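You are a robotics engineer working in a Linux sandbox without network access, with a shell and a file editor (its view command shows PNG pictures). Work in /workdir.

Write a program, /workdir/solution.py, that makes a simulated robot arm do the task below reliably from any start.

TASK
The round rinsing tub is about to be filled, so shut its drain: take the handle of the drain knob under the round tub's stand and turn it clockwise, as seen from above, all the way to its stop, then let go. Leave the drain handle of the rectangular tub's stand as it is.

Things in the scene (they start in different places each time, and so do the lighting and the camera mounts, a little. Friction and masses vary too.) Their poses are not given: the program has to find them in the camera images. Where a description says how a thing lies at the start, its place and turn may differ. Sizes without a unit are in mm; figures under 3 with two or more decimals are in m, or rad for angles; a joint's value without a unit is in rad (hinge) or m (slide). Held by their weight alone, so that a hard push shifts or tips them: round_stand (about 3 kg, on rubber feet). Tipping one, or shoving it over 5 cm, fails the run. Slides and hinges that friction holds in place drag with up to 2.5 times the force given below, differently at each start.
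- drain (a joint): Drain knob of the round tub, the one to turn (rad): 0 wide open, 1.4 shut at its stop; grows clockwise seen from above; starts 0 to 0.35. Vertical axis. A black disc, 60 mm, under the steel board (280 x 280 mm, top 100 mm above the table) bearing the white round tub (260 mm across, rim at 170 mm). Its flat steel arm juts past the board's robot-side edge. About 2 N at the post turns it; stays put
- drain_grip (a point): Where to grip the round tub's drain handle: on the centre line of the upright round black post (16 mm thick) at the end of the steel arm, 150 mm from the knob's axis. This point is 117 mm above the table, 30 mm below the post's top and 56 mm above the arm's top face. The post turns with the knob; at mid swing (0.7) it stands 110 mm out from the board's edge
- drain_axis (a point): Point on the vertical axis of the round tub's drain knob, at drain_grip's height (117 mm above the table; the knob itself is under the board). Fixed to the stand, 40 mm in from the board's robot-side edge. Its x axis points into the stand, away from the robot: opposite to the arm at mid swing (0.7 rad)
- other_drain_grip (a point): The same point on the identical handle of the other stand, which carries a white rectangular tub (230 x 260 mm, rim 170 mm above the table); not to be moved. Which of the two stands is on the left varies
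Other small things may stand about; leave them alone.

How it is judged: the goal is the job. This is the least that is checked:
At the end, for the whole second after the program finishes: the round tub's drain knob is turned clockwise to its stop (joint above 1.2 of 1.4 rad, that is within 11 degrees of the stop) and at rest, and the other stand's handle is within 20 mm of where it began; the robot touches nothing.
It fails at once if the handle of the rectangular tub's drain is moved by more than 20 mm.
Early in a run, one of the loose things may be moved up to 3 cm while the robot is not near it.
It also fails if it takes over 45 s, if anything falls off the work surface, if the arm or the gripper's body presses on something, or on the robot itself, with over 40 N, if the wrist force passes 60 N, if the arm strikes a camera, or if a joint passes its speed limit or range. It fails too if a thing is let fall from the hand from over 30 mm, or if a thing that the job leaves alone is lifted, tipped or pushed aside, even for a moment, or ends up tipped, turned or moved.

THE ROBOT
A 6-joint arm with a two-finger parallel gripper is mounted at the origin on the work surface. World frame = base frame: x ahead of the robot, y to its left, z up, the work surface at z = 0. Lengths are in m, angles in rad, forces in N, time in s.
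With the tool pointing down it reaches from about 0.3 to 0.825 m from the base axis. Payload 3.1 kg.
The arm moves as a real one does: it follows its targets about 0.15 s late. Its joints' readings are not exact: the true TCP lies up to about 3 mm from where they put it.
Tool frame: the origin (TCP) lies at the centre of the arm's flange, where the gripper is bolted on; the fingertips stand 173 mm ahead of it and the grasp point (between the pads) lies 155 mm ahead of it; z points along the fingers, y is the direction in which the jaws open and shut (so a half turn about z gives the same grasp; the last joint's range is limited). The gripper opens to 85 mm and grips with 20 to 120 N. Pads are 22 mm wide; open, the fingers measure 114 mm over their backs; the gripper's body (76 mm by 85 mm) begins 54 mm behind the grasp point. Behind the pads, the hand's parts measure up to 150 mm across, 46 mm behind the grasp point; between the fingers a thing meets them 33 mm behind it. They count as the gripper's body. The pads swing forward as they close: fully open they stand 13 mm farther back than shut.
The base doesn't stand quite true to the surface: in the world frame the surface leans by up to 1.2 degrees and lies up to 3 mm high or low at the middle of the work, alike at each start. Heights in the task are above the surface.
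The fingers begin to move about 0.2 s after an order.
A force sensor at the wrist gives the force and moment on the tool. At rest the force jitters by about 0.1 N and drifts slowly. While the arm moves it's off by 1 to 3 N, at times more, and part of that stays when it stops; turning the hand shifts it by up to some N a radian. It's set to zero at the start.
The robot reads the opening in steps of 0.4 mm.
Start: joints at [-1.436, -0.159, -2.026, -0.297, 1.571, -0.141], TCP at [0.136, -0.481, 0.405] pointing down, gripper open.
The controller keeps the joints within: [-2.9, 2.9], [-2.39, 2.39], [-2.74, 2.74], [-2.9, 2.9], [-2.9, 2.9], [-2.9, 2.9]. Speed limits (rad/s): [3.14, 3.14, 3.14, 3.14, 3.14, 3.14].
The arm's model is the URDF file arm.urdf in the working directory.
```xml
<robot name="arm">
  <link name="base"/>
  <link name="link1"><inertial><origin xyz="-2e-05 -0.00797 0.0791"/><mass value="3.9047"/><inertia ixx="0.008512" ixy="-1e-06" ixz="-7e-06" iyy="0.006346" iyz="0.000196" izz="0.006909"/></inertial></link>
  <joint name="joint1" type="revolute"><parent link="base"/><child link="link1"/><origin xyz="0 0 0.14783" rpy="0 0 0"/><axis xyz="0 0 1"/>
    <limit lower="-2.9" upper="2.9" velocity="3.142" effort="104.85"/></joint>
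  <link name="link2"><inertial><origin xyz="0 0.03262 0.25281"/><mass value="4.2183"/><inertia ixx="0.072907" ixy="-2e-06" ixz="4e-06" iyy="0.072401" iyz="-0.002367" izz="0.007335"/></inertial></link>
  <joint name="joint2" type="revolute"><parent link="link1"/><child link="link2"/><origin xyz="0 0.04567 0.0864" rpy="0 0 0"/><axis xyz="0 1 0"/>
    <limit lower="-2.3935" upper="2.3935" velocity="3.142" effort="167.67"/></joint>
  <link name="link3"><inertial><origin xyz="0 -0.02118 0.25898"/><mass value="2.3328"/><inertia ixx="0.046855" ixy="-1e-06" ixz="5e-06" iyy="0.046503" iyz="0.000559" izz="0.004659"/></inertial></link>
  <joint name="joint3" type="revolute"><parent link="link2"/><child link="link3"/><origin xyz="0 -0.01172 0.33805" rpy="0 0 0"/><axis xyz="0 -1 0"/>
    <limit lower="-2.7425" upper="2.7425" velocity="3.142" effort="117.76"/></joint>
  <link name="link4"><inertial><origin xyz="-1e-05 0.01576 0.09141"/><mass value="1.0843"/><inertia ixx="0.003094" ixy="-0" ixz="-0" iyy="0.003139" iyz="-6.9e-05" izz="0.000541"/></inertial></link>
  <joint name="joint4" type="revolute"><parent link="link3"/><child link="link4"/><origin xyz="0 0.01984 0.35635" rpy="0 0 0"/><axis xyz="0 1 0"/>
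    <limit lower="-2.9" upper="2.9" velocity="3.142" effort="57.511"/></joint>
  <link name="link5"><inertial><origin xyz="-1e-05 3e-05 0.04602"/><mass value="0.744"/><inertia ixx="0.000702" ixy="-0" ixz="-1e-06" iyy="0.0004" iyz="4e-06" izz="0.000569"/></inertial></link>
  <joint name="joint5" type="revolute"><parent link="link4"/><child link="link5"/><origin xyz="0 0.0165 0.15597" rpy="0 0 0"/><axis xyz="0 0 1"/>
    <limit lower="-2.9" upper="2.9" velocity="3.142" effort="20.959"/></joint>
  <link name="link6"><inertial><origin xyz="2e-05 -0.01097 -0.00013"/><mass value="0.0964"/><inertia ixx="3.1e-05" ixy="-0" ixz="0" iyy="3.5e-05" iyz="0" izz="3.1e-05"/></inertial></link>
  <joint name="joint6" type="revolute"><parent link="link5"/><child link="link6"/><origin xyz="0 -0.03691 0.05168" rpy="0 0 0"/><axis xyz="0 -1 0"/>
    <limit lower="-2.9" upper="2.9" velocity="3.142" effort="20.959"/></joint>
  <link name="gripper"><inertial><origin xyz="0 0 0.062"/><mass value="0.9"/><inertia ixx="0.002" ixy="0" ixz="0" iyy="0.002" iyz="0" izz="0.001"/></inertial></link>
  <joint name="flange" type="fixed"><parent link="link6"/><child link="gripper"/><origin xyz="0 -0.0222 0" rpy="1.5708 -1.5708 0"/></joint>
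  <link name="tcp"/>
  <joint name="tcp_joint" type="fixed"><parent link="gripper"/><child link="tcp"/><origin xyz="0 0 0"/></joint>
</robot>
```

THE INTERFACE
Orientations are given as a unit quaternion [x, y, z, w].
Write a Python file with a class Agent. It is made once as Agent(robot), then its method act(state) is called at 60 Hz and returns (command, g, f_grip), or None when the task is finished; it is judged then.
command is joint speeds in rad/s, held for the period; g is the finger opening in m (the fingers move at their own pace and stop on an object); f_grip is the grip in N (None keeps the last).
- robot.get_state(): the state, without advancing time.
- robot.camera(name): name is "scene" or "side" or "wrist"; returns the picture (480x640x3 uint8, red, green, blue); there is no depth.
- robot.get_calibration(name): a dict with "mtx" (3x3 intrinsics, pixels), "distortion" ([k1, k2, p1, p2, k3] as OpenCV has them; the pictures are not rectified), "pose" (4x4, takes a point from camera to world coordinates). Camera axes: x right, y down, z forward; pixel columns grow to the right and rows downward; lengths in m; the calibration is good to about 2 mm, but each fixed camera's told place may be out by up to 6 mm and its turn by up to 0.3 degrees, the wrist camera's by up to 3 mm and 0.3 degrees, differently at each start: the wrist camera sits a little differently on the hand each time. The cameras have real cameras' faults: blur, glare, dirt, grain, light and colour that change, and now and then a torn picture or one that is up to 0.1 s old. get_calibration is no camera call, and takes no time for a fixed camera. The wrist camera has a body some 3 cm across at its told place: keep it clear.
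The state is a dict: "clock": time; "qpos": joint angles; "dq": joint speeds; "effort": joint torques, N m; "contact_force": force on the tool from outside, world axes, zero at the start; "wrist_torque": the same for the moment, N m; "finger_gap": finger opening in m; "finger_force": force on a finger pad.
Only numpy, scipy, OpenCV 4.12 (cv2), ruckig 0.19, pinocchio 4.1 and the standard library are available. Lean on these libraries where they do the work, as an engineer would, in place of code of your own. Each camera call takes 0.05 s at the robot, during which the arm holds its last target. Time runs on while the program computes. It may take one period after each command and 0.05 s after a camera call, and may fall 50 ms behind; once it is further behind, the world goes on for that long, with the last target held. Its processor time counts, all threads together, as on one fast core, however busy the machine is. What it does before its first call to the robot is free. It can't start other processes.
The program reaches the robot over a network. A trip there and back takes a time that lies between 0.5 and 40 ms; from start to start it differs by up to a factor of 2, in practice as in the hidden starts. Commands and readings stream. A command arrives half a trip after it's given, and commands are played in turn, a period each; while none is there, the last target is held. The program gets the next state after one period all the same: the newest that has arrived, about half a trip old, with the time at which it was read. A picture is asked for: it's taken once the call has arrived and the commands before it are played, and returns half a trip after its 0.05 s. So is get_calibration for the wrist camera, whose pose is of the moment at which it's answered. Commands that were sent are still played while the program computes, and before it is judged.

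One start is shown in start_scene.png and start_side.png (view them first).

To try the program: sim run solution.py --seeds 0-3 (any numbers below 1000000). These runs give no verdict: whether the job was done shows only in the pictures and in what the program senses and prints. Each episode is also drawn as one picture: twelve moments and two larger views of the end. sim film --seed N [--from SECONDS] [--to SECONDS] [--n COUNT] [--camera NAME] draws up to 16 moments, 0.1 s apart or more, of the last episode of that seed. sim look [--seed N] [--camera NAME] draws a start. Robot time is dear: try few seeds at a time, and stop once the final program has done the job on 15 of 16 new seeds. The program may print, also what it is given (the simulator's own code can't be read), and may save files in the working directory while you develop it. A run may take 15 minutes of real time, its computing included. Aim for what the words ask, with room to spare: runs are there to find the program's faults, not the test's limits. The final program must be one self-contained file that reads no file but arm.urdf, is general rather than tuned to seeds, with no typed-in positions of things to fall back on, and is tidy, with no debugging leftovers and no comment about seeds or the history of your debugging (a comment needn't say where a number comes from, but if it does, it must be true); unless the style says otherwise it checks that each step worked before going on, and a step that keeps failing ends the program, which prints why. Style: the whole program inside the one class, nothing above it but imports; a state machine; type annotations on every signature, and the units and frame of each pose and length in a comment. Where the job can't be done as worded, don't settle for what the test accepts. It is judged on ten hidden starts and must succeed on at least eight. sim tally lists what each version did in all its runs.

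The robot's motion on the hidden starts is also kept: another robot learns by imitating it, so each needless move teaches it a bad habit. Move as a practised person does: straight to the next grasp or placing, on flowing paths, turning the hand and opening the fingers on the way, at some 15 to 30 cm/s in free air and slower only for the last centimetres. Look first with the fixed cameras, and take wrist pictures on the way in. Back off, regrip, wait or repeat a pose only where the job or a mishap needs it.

View /workdir/start_scene.png

View /workdir/start_side.png

```bash
cd /workdir; ls -la; sim --help; sim run --help; sim look --help; python -V; nproc
```

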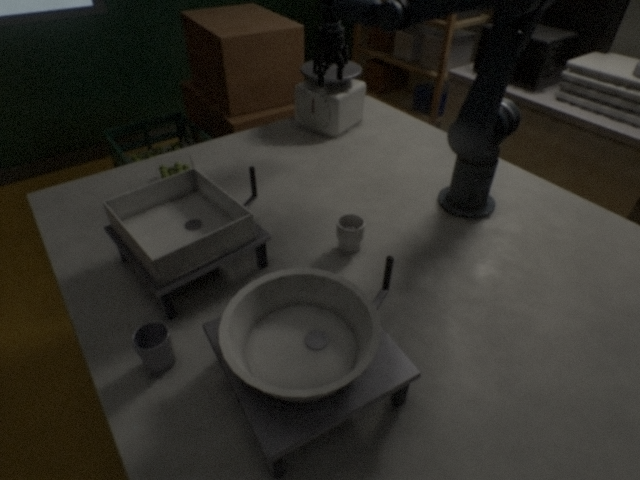

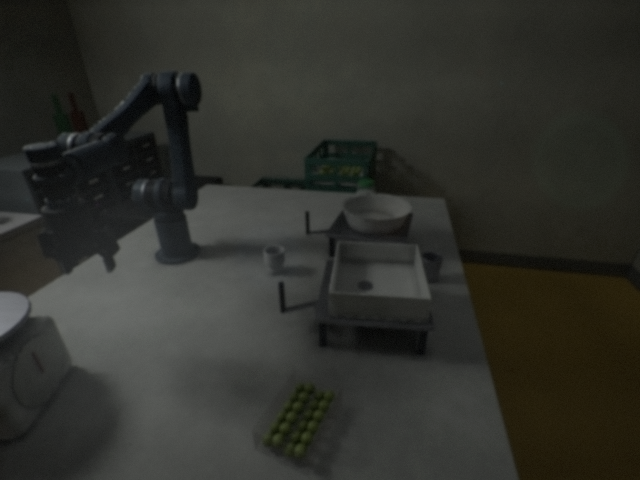

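```text
total 764
drwxr-xr-x  3 agent agent   4096 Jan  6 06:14 .
drwxr-xr-x 23 root  root    4096 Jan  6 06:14 ..
-rw-r--r--  1 agent agent   3039 Jan  1  1970 arm.urdf
drwxr-xr-x  2 agent agent   4096 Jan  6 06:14 pics
-rw-r--r--  1 agent agent 418938 Jan  1  1970 start_scene.png
-rw-r--r--  1 agent agent 340960 Jan  1  1970 start_side.png
usage: sim [-h] {run,look,film,tally} ...

positional arguments:
  {run,look,film,tally}

options:
  -h, --help            show this help message and exit
usage: sim run [-h] [--seeds SEEDS] [--film] program

positional arguments:
  program

options:
  -h, --help     show this help message and exit
  --seeds SEEDS
  --film
usage: sim look [-h] [--seed SEED] [--camera CAMERA]

options:
  -h, --help       show this help message and exit
  --seed SEED
  --camera CAMERA
Python 3.13.15
4
```

```bash
cd /workdir; mkdir -p data; cat > grab.py <<'E'
import numpy as np, cv2, pickle, time, os
class Agent:
    def __init__(s, robot):
        s.r=robot
    def act(s, st):
        d={'st':st}
        for n in ('scene','side','wrist'):
            d[n]=[s.r.camera(n) for _ in range(3 if n!='wrist' else 1)]
            d[n+'_cal']=s.r.get_calibration(n)
        k=len(os.listdir('/workdir/data'))
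        pickle.dump(d,open(f'/workdir/data/{time.time_ns()}_{os.getpid()}.pkl','wb'))
        np.set_printoptions(precision=4,suppress=True)
        print(st)
        for n in ('scene','side','wrist'): print(n,d[n+'_cal'])
        return None
E
time sim run grab.py --seeds 0-1; ls data pics; sim look --seed 2; ls pics
```

```text
seed 0: ran (1.8 s)
  peaks (forces smoothed over 0.04 s; joint_speed as a share of its limit): {'wrist_N': 1.26, 'joint_speed': 0.01}
  printed:
    {'clock': 0.0, 'qpos': array([-1.4359, -0.1533, -2.0328, -0.2893,  1.5732, -0.141 ]), 'dq': array([ 0.0022,  0.0238, -0.0277,  0.0149, -0.0011, -0.0001]), 'effort': array([  0.0129, -14.2441,  18.1968,  -4.4574,  -0.0021,   0.0025]), 'contact_force': array([0., 0., 0.]), 'wrist_torque': array([-0.    , -0.0006,  0.0004]), 'finger_force': 0.0, 'finger_gap': 0.08551099999999999}
    scene {'mtx': array([[429.8,   0. , 320.5],
           [  0. , 429.6, 239.9],
           [  0. ,   0. ,   1. ]]), 'distortion': array([-0.028 ,  0.0185,  0.    ,  0.    ,  0.    ]), 'pose': array([[-0.8263,  0.3816, -0.4143,  0.9345],
           [ 0.5632,  0.5626, -0.6052,  0.5739],
           [ 0.0021, -0.7334, -0.6798,  0.74  ],
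           [ 0.    ,  0.    ,  0.    ,  1.    ]])}
    side {'mtx': array([[350.08,   0.  , 318.3 ],
           [  0.  , 350.08, 240.22],
           [  0.  ,   0.  ,   1.  ]]), 'distortion': array([0., 0., 0., 0., 0.]), 'pose': array([[ 0.9733,  0.1156, -0.1981,  0.7764],
           [ 0.2291, -0.45  ,  0.8632, -1.0065],
           [ 0.0106, -0.8855, -0.4645,  0.6224],
           [ 0.    ,  0.    ,  0.    ,  1.    ]])}
    wrist {'mtx': array([[461.42,   0.  , 320.74],
           [  0.  , 461.4 , 245.12],
           [  0.  ,   0.  ,   1.  ]]), 'distortion': array([ 0.0055, -0.0467, -0.0002, -0.0003,  0.0321]), 'pose': array([[-0.9622, -0.2592, -0.0838,  0.1761],
           [-0.2724,  0.9117,  0.3074, -0.5487],
           [-0.0033,  0.3186, -0.9479,  0.3641],
           [ 0.    ,  0.    ,  0.    ,  1.    ]])}
seed 1: ran (1.79 s)
  peaks (forces smoothed over 0.04 s; joint_speed as a share of its limit): {'wrist_N': 1.26, 'joint_speed': 0.01}
  printed:
    {'clock': 0.0, 'qpos': array([-1.4359, -0.1533, -2.0328, -0.2893,  1.5732, -0.141 ]), 'dq': array([ 0.0001,  0.0253, -0.0273,  0.0161,  0.0046,  0.0025]), 'effort': array([  0.0143, -14.2526,  18.2   ,  -4.4564,   0.0051,   0.0059]), 'contact_force': array([0., 0., 0.]), 'wrist_torque': array([0.0073, 0.0048, 0.0027]), 'finger_force': 0.0, 'finger_gap': 0.08551099999999999}
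    scene {'mtx': array([[429.8,   0. , 320.5],
           [  0. , 429.6, 239.9],
           [  0. ,   0. ,   1. ]]), 'distortion': array([-0.028 ,  0.0185,  0.    ,  0.    ,  0.    ]), 'pose': array([[-0.81  ,  0.3958, -0.4328,  0.9374],
           [ 0.5865,  0.546 , -0.5983,  0.5522],
           [-0.0005, -0.7384, -0.6744,  0.7018],
           [ 0.    ,  0.    ,  0.    ,  1.    ]])}
    side {'mtx': array([[350.08,   0.  , 318.3 ],
           [  0.  , 350.08, 240.22],
           [  0.  ,   0.  ,   1.  ]]), 'distortion': array([0., 0., 0., 0., 0.]), 'pose': array([[ 0.9768,  0.0814, -0.1979,  0.7759],
           [ 0.2126, -0.4708,  0.8562, -0.9921],
           [-0.0235, -0.8785, -0.4772,  0.6367],
           [ 0.    ,  0.    ,  0.    ,  1.    ]])}
    wrist {'mtx': array([[461.42,   0.  , 320.74],
           [  0.  , 461.4 , 245.12],
           [  0.  ,   0.  ,   1.  ]]), 'distortion': array([ 0.0055, -0.0467, -0.0002, -0.0003,  0.0321]), 'pose': array([[-0.9622, -0.2593, -0.0838,  0.1761],
           [-0.2724,  0.9119,  0.307 , -0.5488],
           [-0.0032,  0.3182, -0.948 ,  0.3643],
           [ 0.    ,  0.    ,  0.    ,  1.    ]])}
2 run
data:
1799216106074821243_931.pkl
1799216106304497199_930.pkl

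pics:
picture: /workdir/pics/look_1.png
look_1.png

real	0m33.906s
user	0m0.077s
sys	0m0.022s
```

```bash
cd /workdir; sed -i '/print/d' grab.py; time sim run grab.py --seeds 2-13 | tail -3; cat > mont.py <<'E'
import pickle,glob,cv2,numpy as np
fs=sorted(glob.glob('data/*.pkl'))
for j in range(0,len(fs),4):
    rows=[]
    for f in fs[j:j+4]:
        d=pickle.load(open(f,'rb'))
        rows.append(np.hstack([d['scene'][0],d['side'][0],d['wrist'][0]]))
    cv2.imwrite(f'pics/m{j//4}.png',np.vstack(rows)[...,::-1])
E
python mont.py; ls pics
```

View /workdir/pics/m0.png

View /workdir/pics/m1.png

View /workdir/pics/m2.png

```text
seed 13: ran (1.84 s)
  peaks (forces smoothed over 0.04 s; joint_speed as a share of its limit): {'wrist_N': 1.26, 'joint_speed': 0.01}
12 run
look_1.png
m0.png
m1.png
m2.png
m3.png

real	1m33.445s
user	0m0.088s
sys	0m0.032s
```

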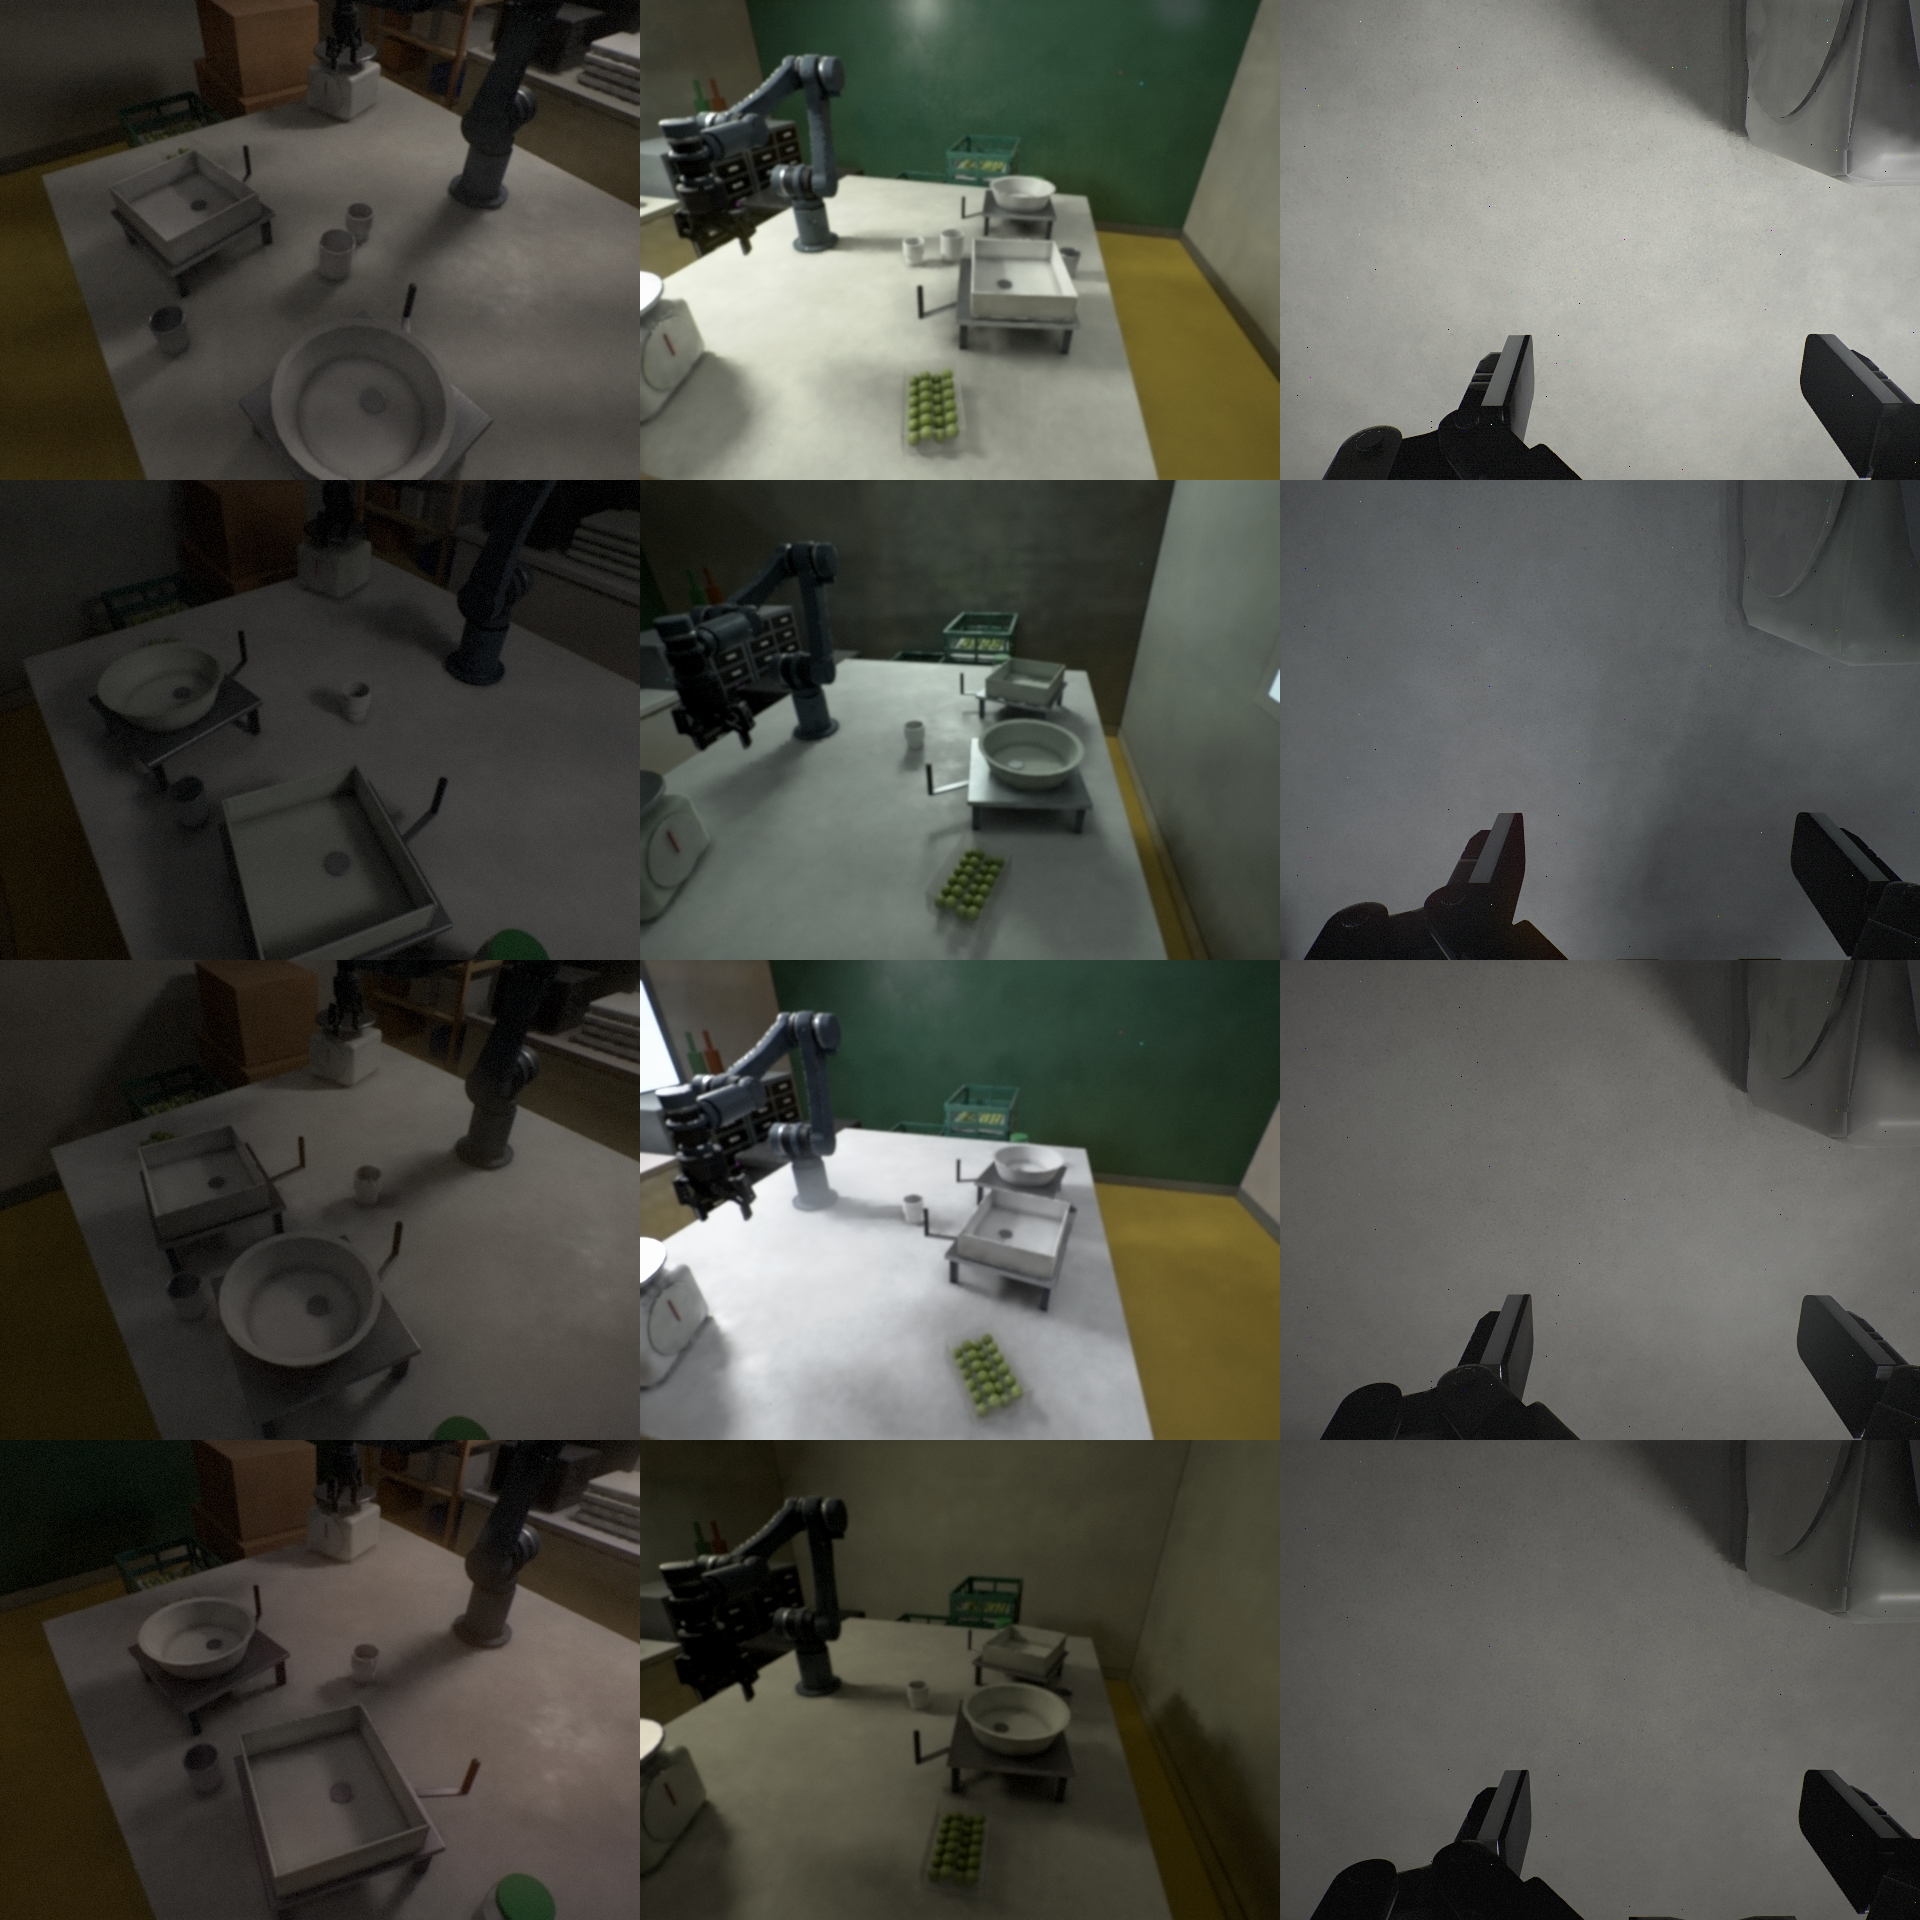

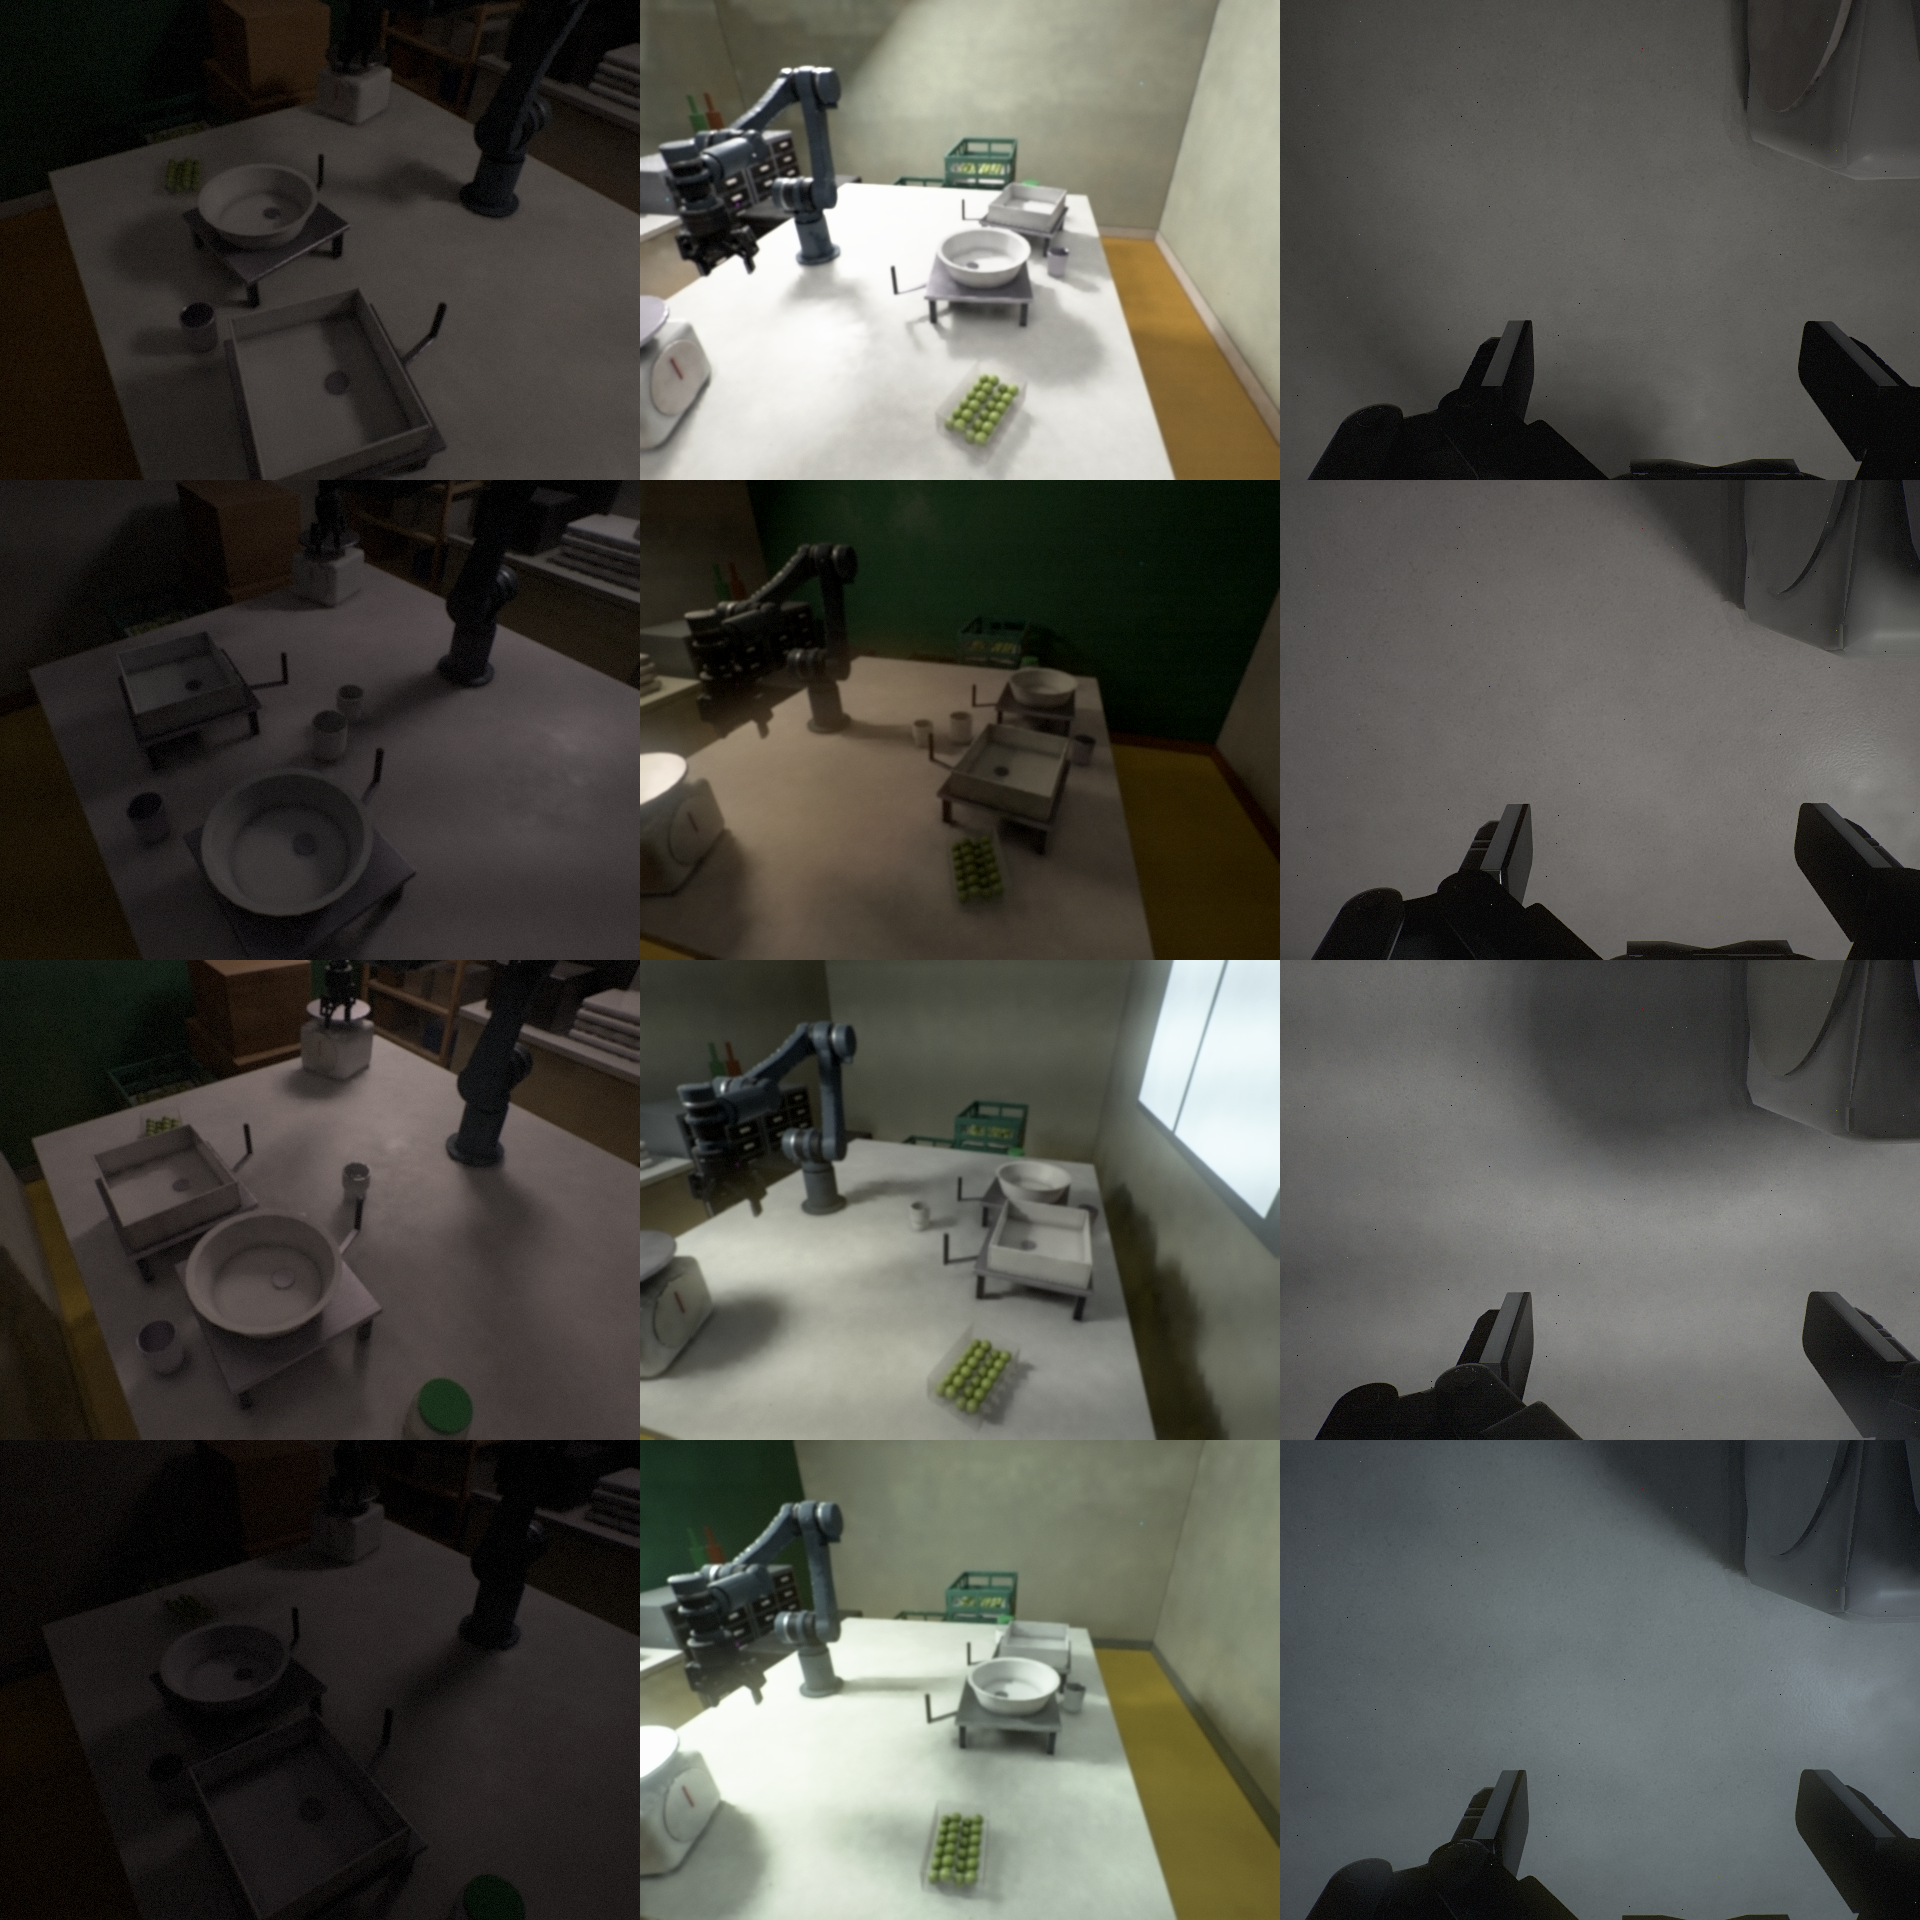

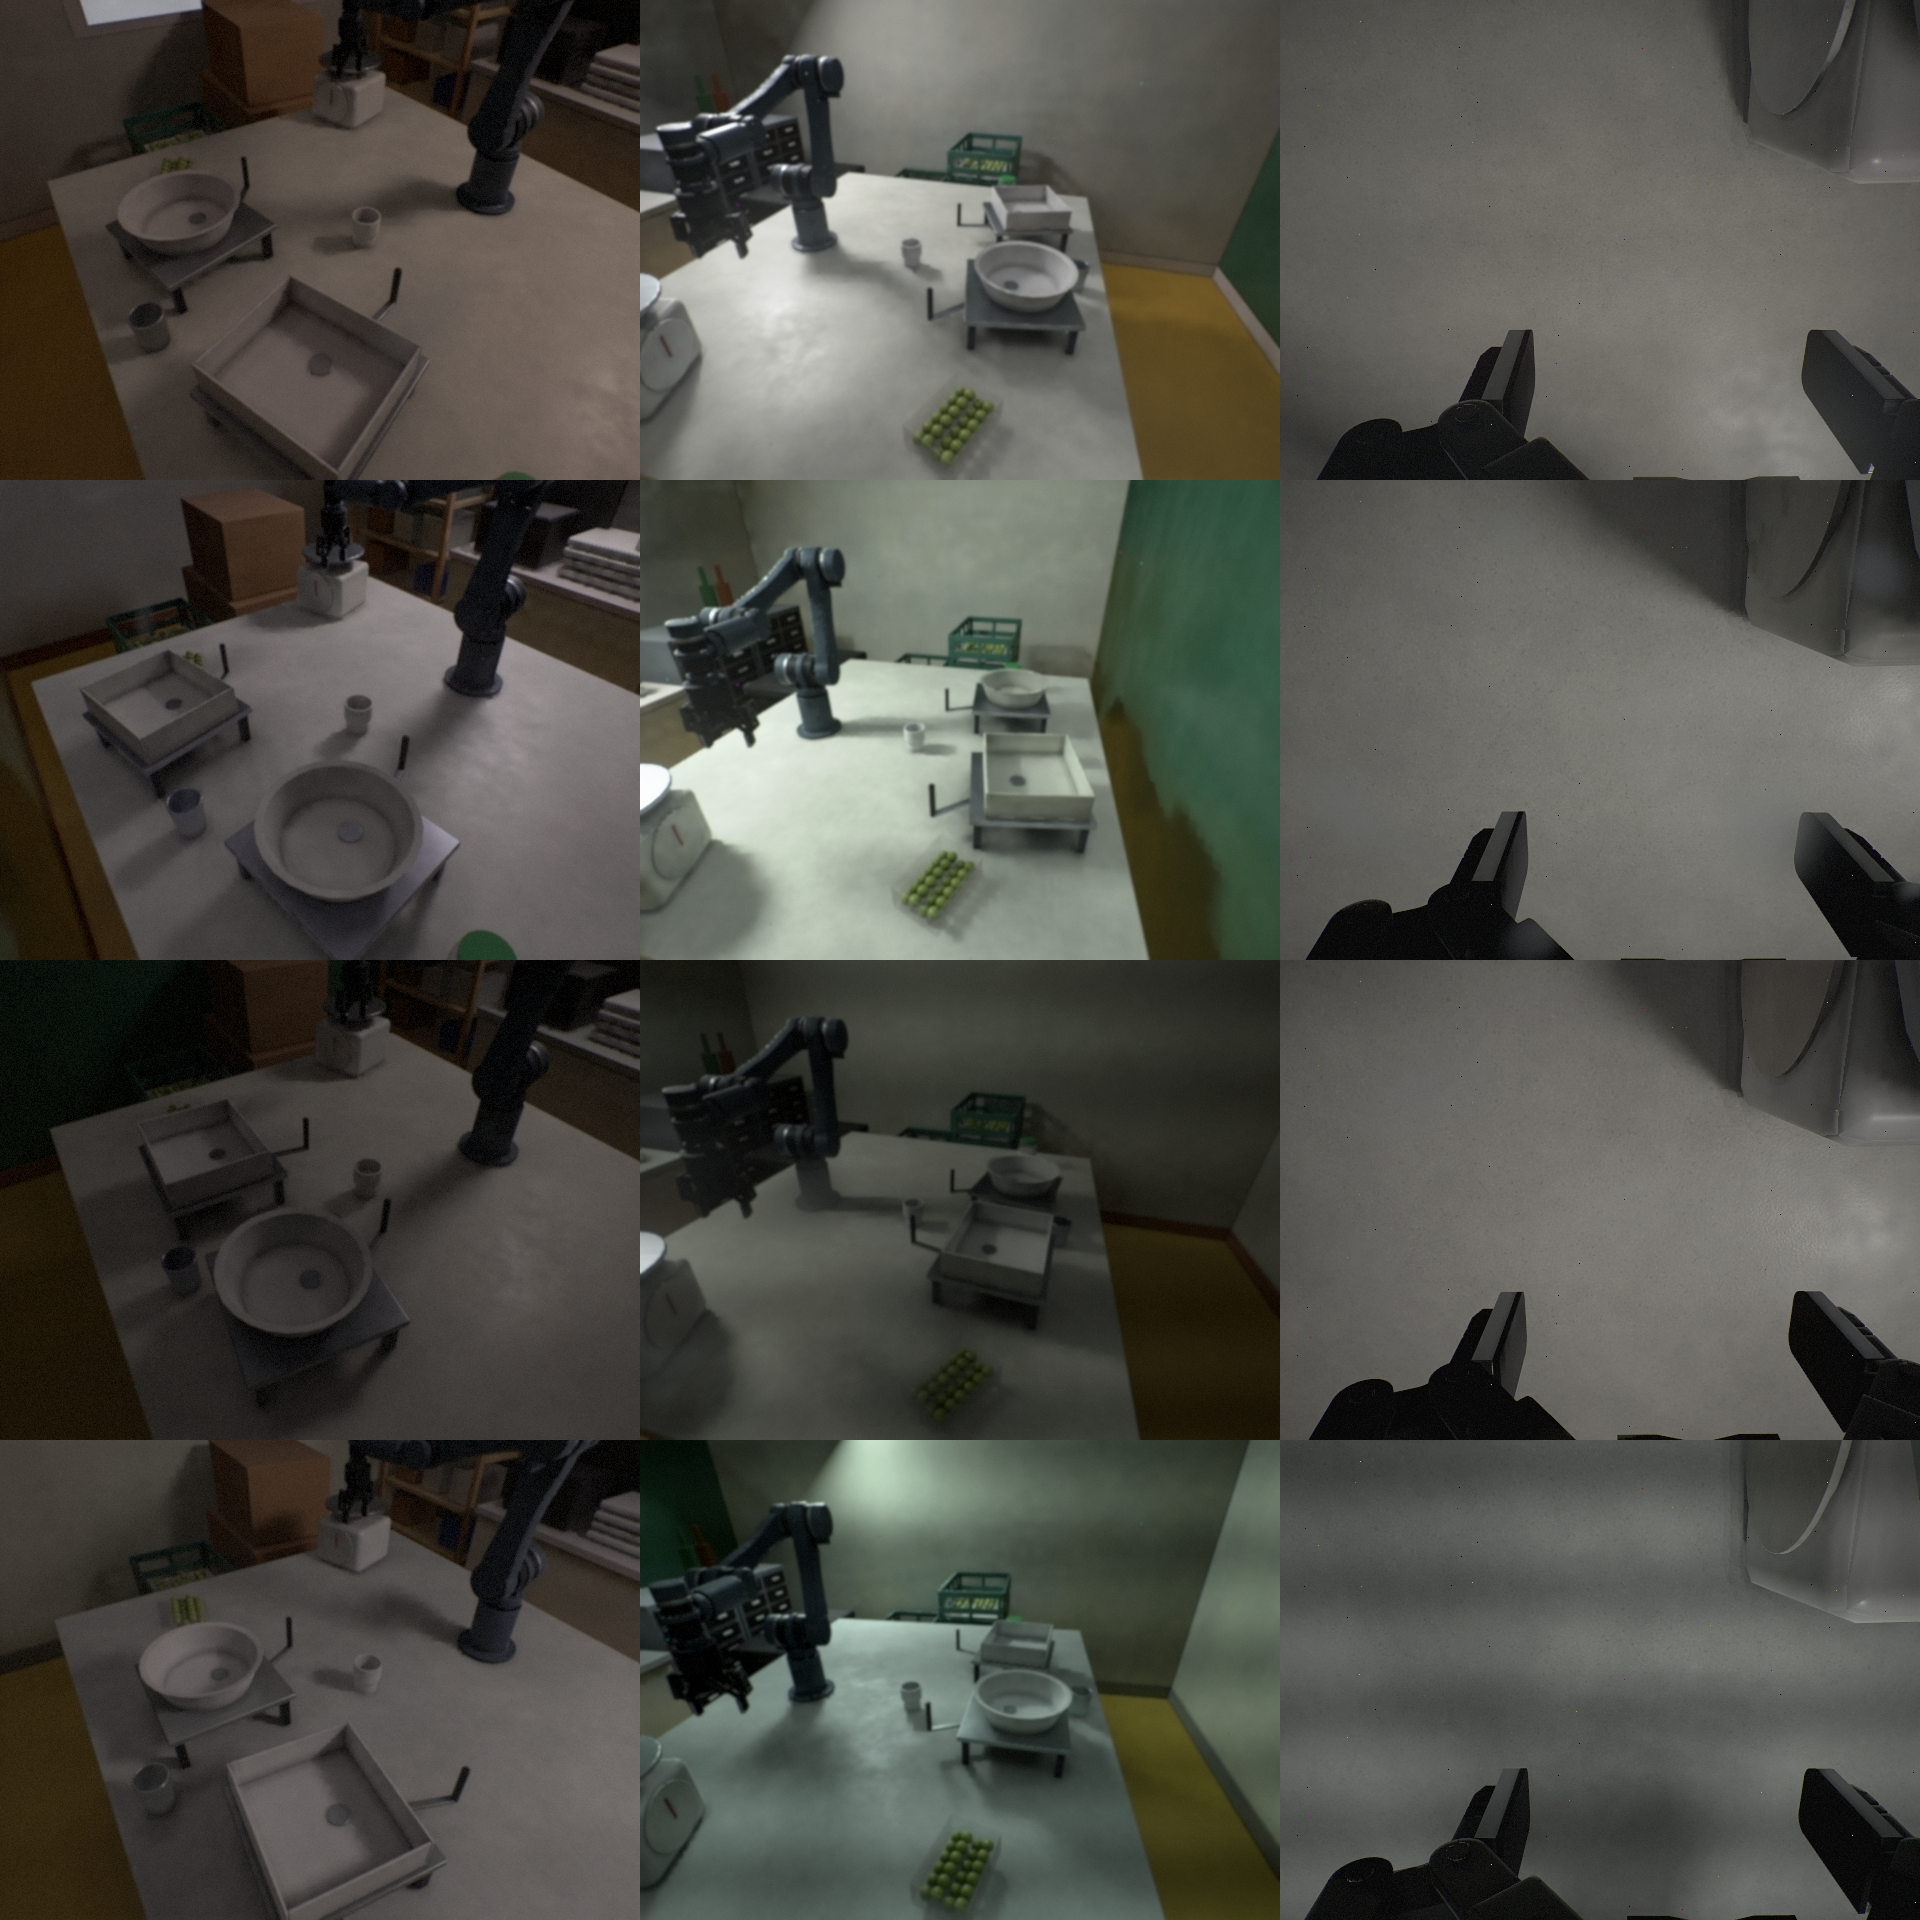

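```bash
cd /workdir; cat > p1.py <<'E'
import pickle,glob,cv2,numpy as np,time
from scipy import ndimage as ni
def proj(P,c):
    T=c['pose'];p=(P-T[:3,3])@T[:3,:3]
    x=p[...,0]/p[...,2];y=p[...,1]/p[...,2];k1,k2,p1,p2,k3=c['distortion'];r=x*x+y*y
    f=1+r*(k1+r*(k2+r*k3));K=c['mtx']
    return np.stack([K[0,0]*x*f+K[0,2],K[1,1]*y*f+K[1,2]],-1).astype(np.float32)
def samp(im,uv):
    s=uv.shape[:-1];u=uv.reshape(s[0],-1,2)
    return cv2.remap(im,u,None,cv2.INTER_LINEAR,borderMode=cv2.BORDER_REPLICATE).reshape(s)
def gray(ims): return np.mean([i.astype(np.float32).mean(2) for i in ims],0)
def posts(d):
    xs=np.arange(.2,.8,.003);ys=np.arange(-.6,.6,.003)
    X,Y=np.meshgrid(xs,ys,indexing='ij');S=[]
    for n in('scene','side'):
        c=d[n+'_cal'];g=cv2.GaussianBlur(gray(d[n]),(0,0),.8);g=np.log(g+.05*g.mean())
        v=np.stack([X,Y],-1)-c['pose'][:2,3];v/=np.linalg.norm(v,axis=-1,keepdims=True)
        t=np.stack([-v[...,1],v[...,0],0*X],-1)*.016
        s=[]
        for z in np.linspace(.07,.138,6):
            P=np.stack([X,Y,0*X+z],-1)
            m,l,r=[samp(g,proj(P+k*t,c)) for k in(0,1,-1)]
            s.append(np.clip(np.minimum(l,r)-m,0,1))
        S.append(np.mean(np.sqrt(s),0))
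    s=np.sqrt(S[0]*S[1]);pk=np.argwhere((s==ni.maximum_filter(s,21))&(s>0))
    o=sorted([(s[i,j],xs[i],ys[j]) for i,j in pk],reverse=True)
    return np.array(o[:5])
if __name__=='__main__':
  np.set_printoptions(precision=3,suppress=True,linewidth=200)
  tiles=[]
  for f in sorted(glob.glob('data/*.pkl')):
    d=pickle.load(open(f,'rb'));o=posts(d);print(o.ravel())
    xs=np.arange(1.,.2,-.002);ys=np.arange(.6,-.6,-.002);X,Y=np.meshgrid(xs,ys,indexing='ij')
    g=gray(d['scene']);g=g/np.percentile(g,99)*255
    tiles.append(np.hstack([samp(g,proj(np.stack([X,Y,0*X+z],-1),d['scene_cal'])) for z in(.17,.1,.06)]))
  cv2.imwrite('pics/t.png',np.vstack([tiles[i] for i in (2,7,8,9)]))
E
python p1.py
```

View /workdir/pics/t.png

```text
[ 1.     0.536 -0.363  0.888  0.506  0.246  0.48   0.659 -0.435  0.426  0.632 -0.087  0.322  0.626 -0.273]
[ 0.994  0.545 -0.336  0.891  0.497  0.291  0.439  0.596  0.177  0.366  0.683  0.456  0.293  0.683  0.405]
[ 0.901  0.5   -0.183  0.892  0.509  0.183  0.52   0.674 -0.012  0.486  0.62  -0.339  0.323  0.638 -0.087]
[ 1.     0.521 -0.369  1.     0.518 -0.366  1.     0.518 -0.369  1.     0.518 -0.372  1.     0.518 -0.375]
[ 0.986  0.407 -0.252  0.826  0.494  0.273  0.363  0.599  0.159  0.352  0.749 -0.132  0.319  0.758 -0.354]
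[ 0.939  0.488 -0.21   0.916  0.524  0.186  0.585  0.602 -0.432  0.533  0.641 -0.096  0.384  0.638  0.312]
[ 0.985  0.569 -0.282  0.898  0.509  0.09   0.518  0.683 -0.396  0.256  0.656 -0.171  0.248  0.71  -0.054]
[ 0.958  0.485 -0.219  0.88   0.527  0.171  0.422  0.575 -0.09   0.355  0.674  0.369  0.33   0.668  0.498]
[ 0.987  0.566 -0.345  0.905  0.506  0.18   0.425  0.677  0.072  0.393  0.641 -0.204  0.382  0.683 -0.015]
[ 0.987  0.578 -0.402  0.882  0.461  0.159  0.567  0.704 -0.486  0.39   0.674 -0.123  0.294  0.647 -0.192]
[ 0.981  0.47  -0.213  0.959  0.491  0.126  0.536  0.623 -0.078  0.466  0.605 -0.408  0.346  0.599  0.237]
[ 0.957  0.512 -0.234  0.833  0.479  0.333  0.443  0.593  0.129  0.335  0.638  0.42   0.244  0.467  0.393]
[ 0.997  0.452 -0.327  0.881  0.476  0.171  0.557  0.581 -0.42   0.47   0.581 -0.087  0.408  0.605 -0.045]
[ 0.997  0.359 -0.285  0.915  0.482  0.297  0.381  0.59   0.117  0.368  0.71  -0.42   0.304  0.656  0.402]
[ WARN:0@7.621] global loadsave.cpp:1063 imwrite_ Unsupported depth image for selected encoder is fallbacked to CV_8U.
```

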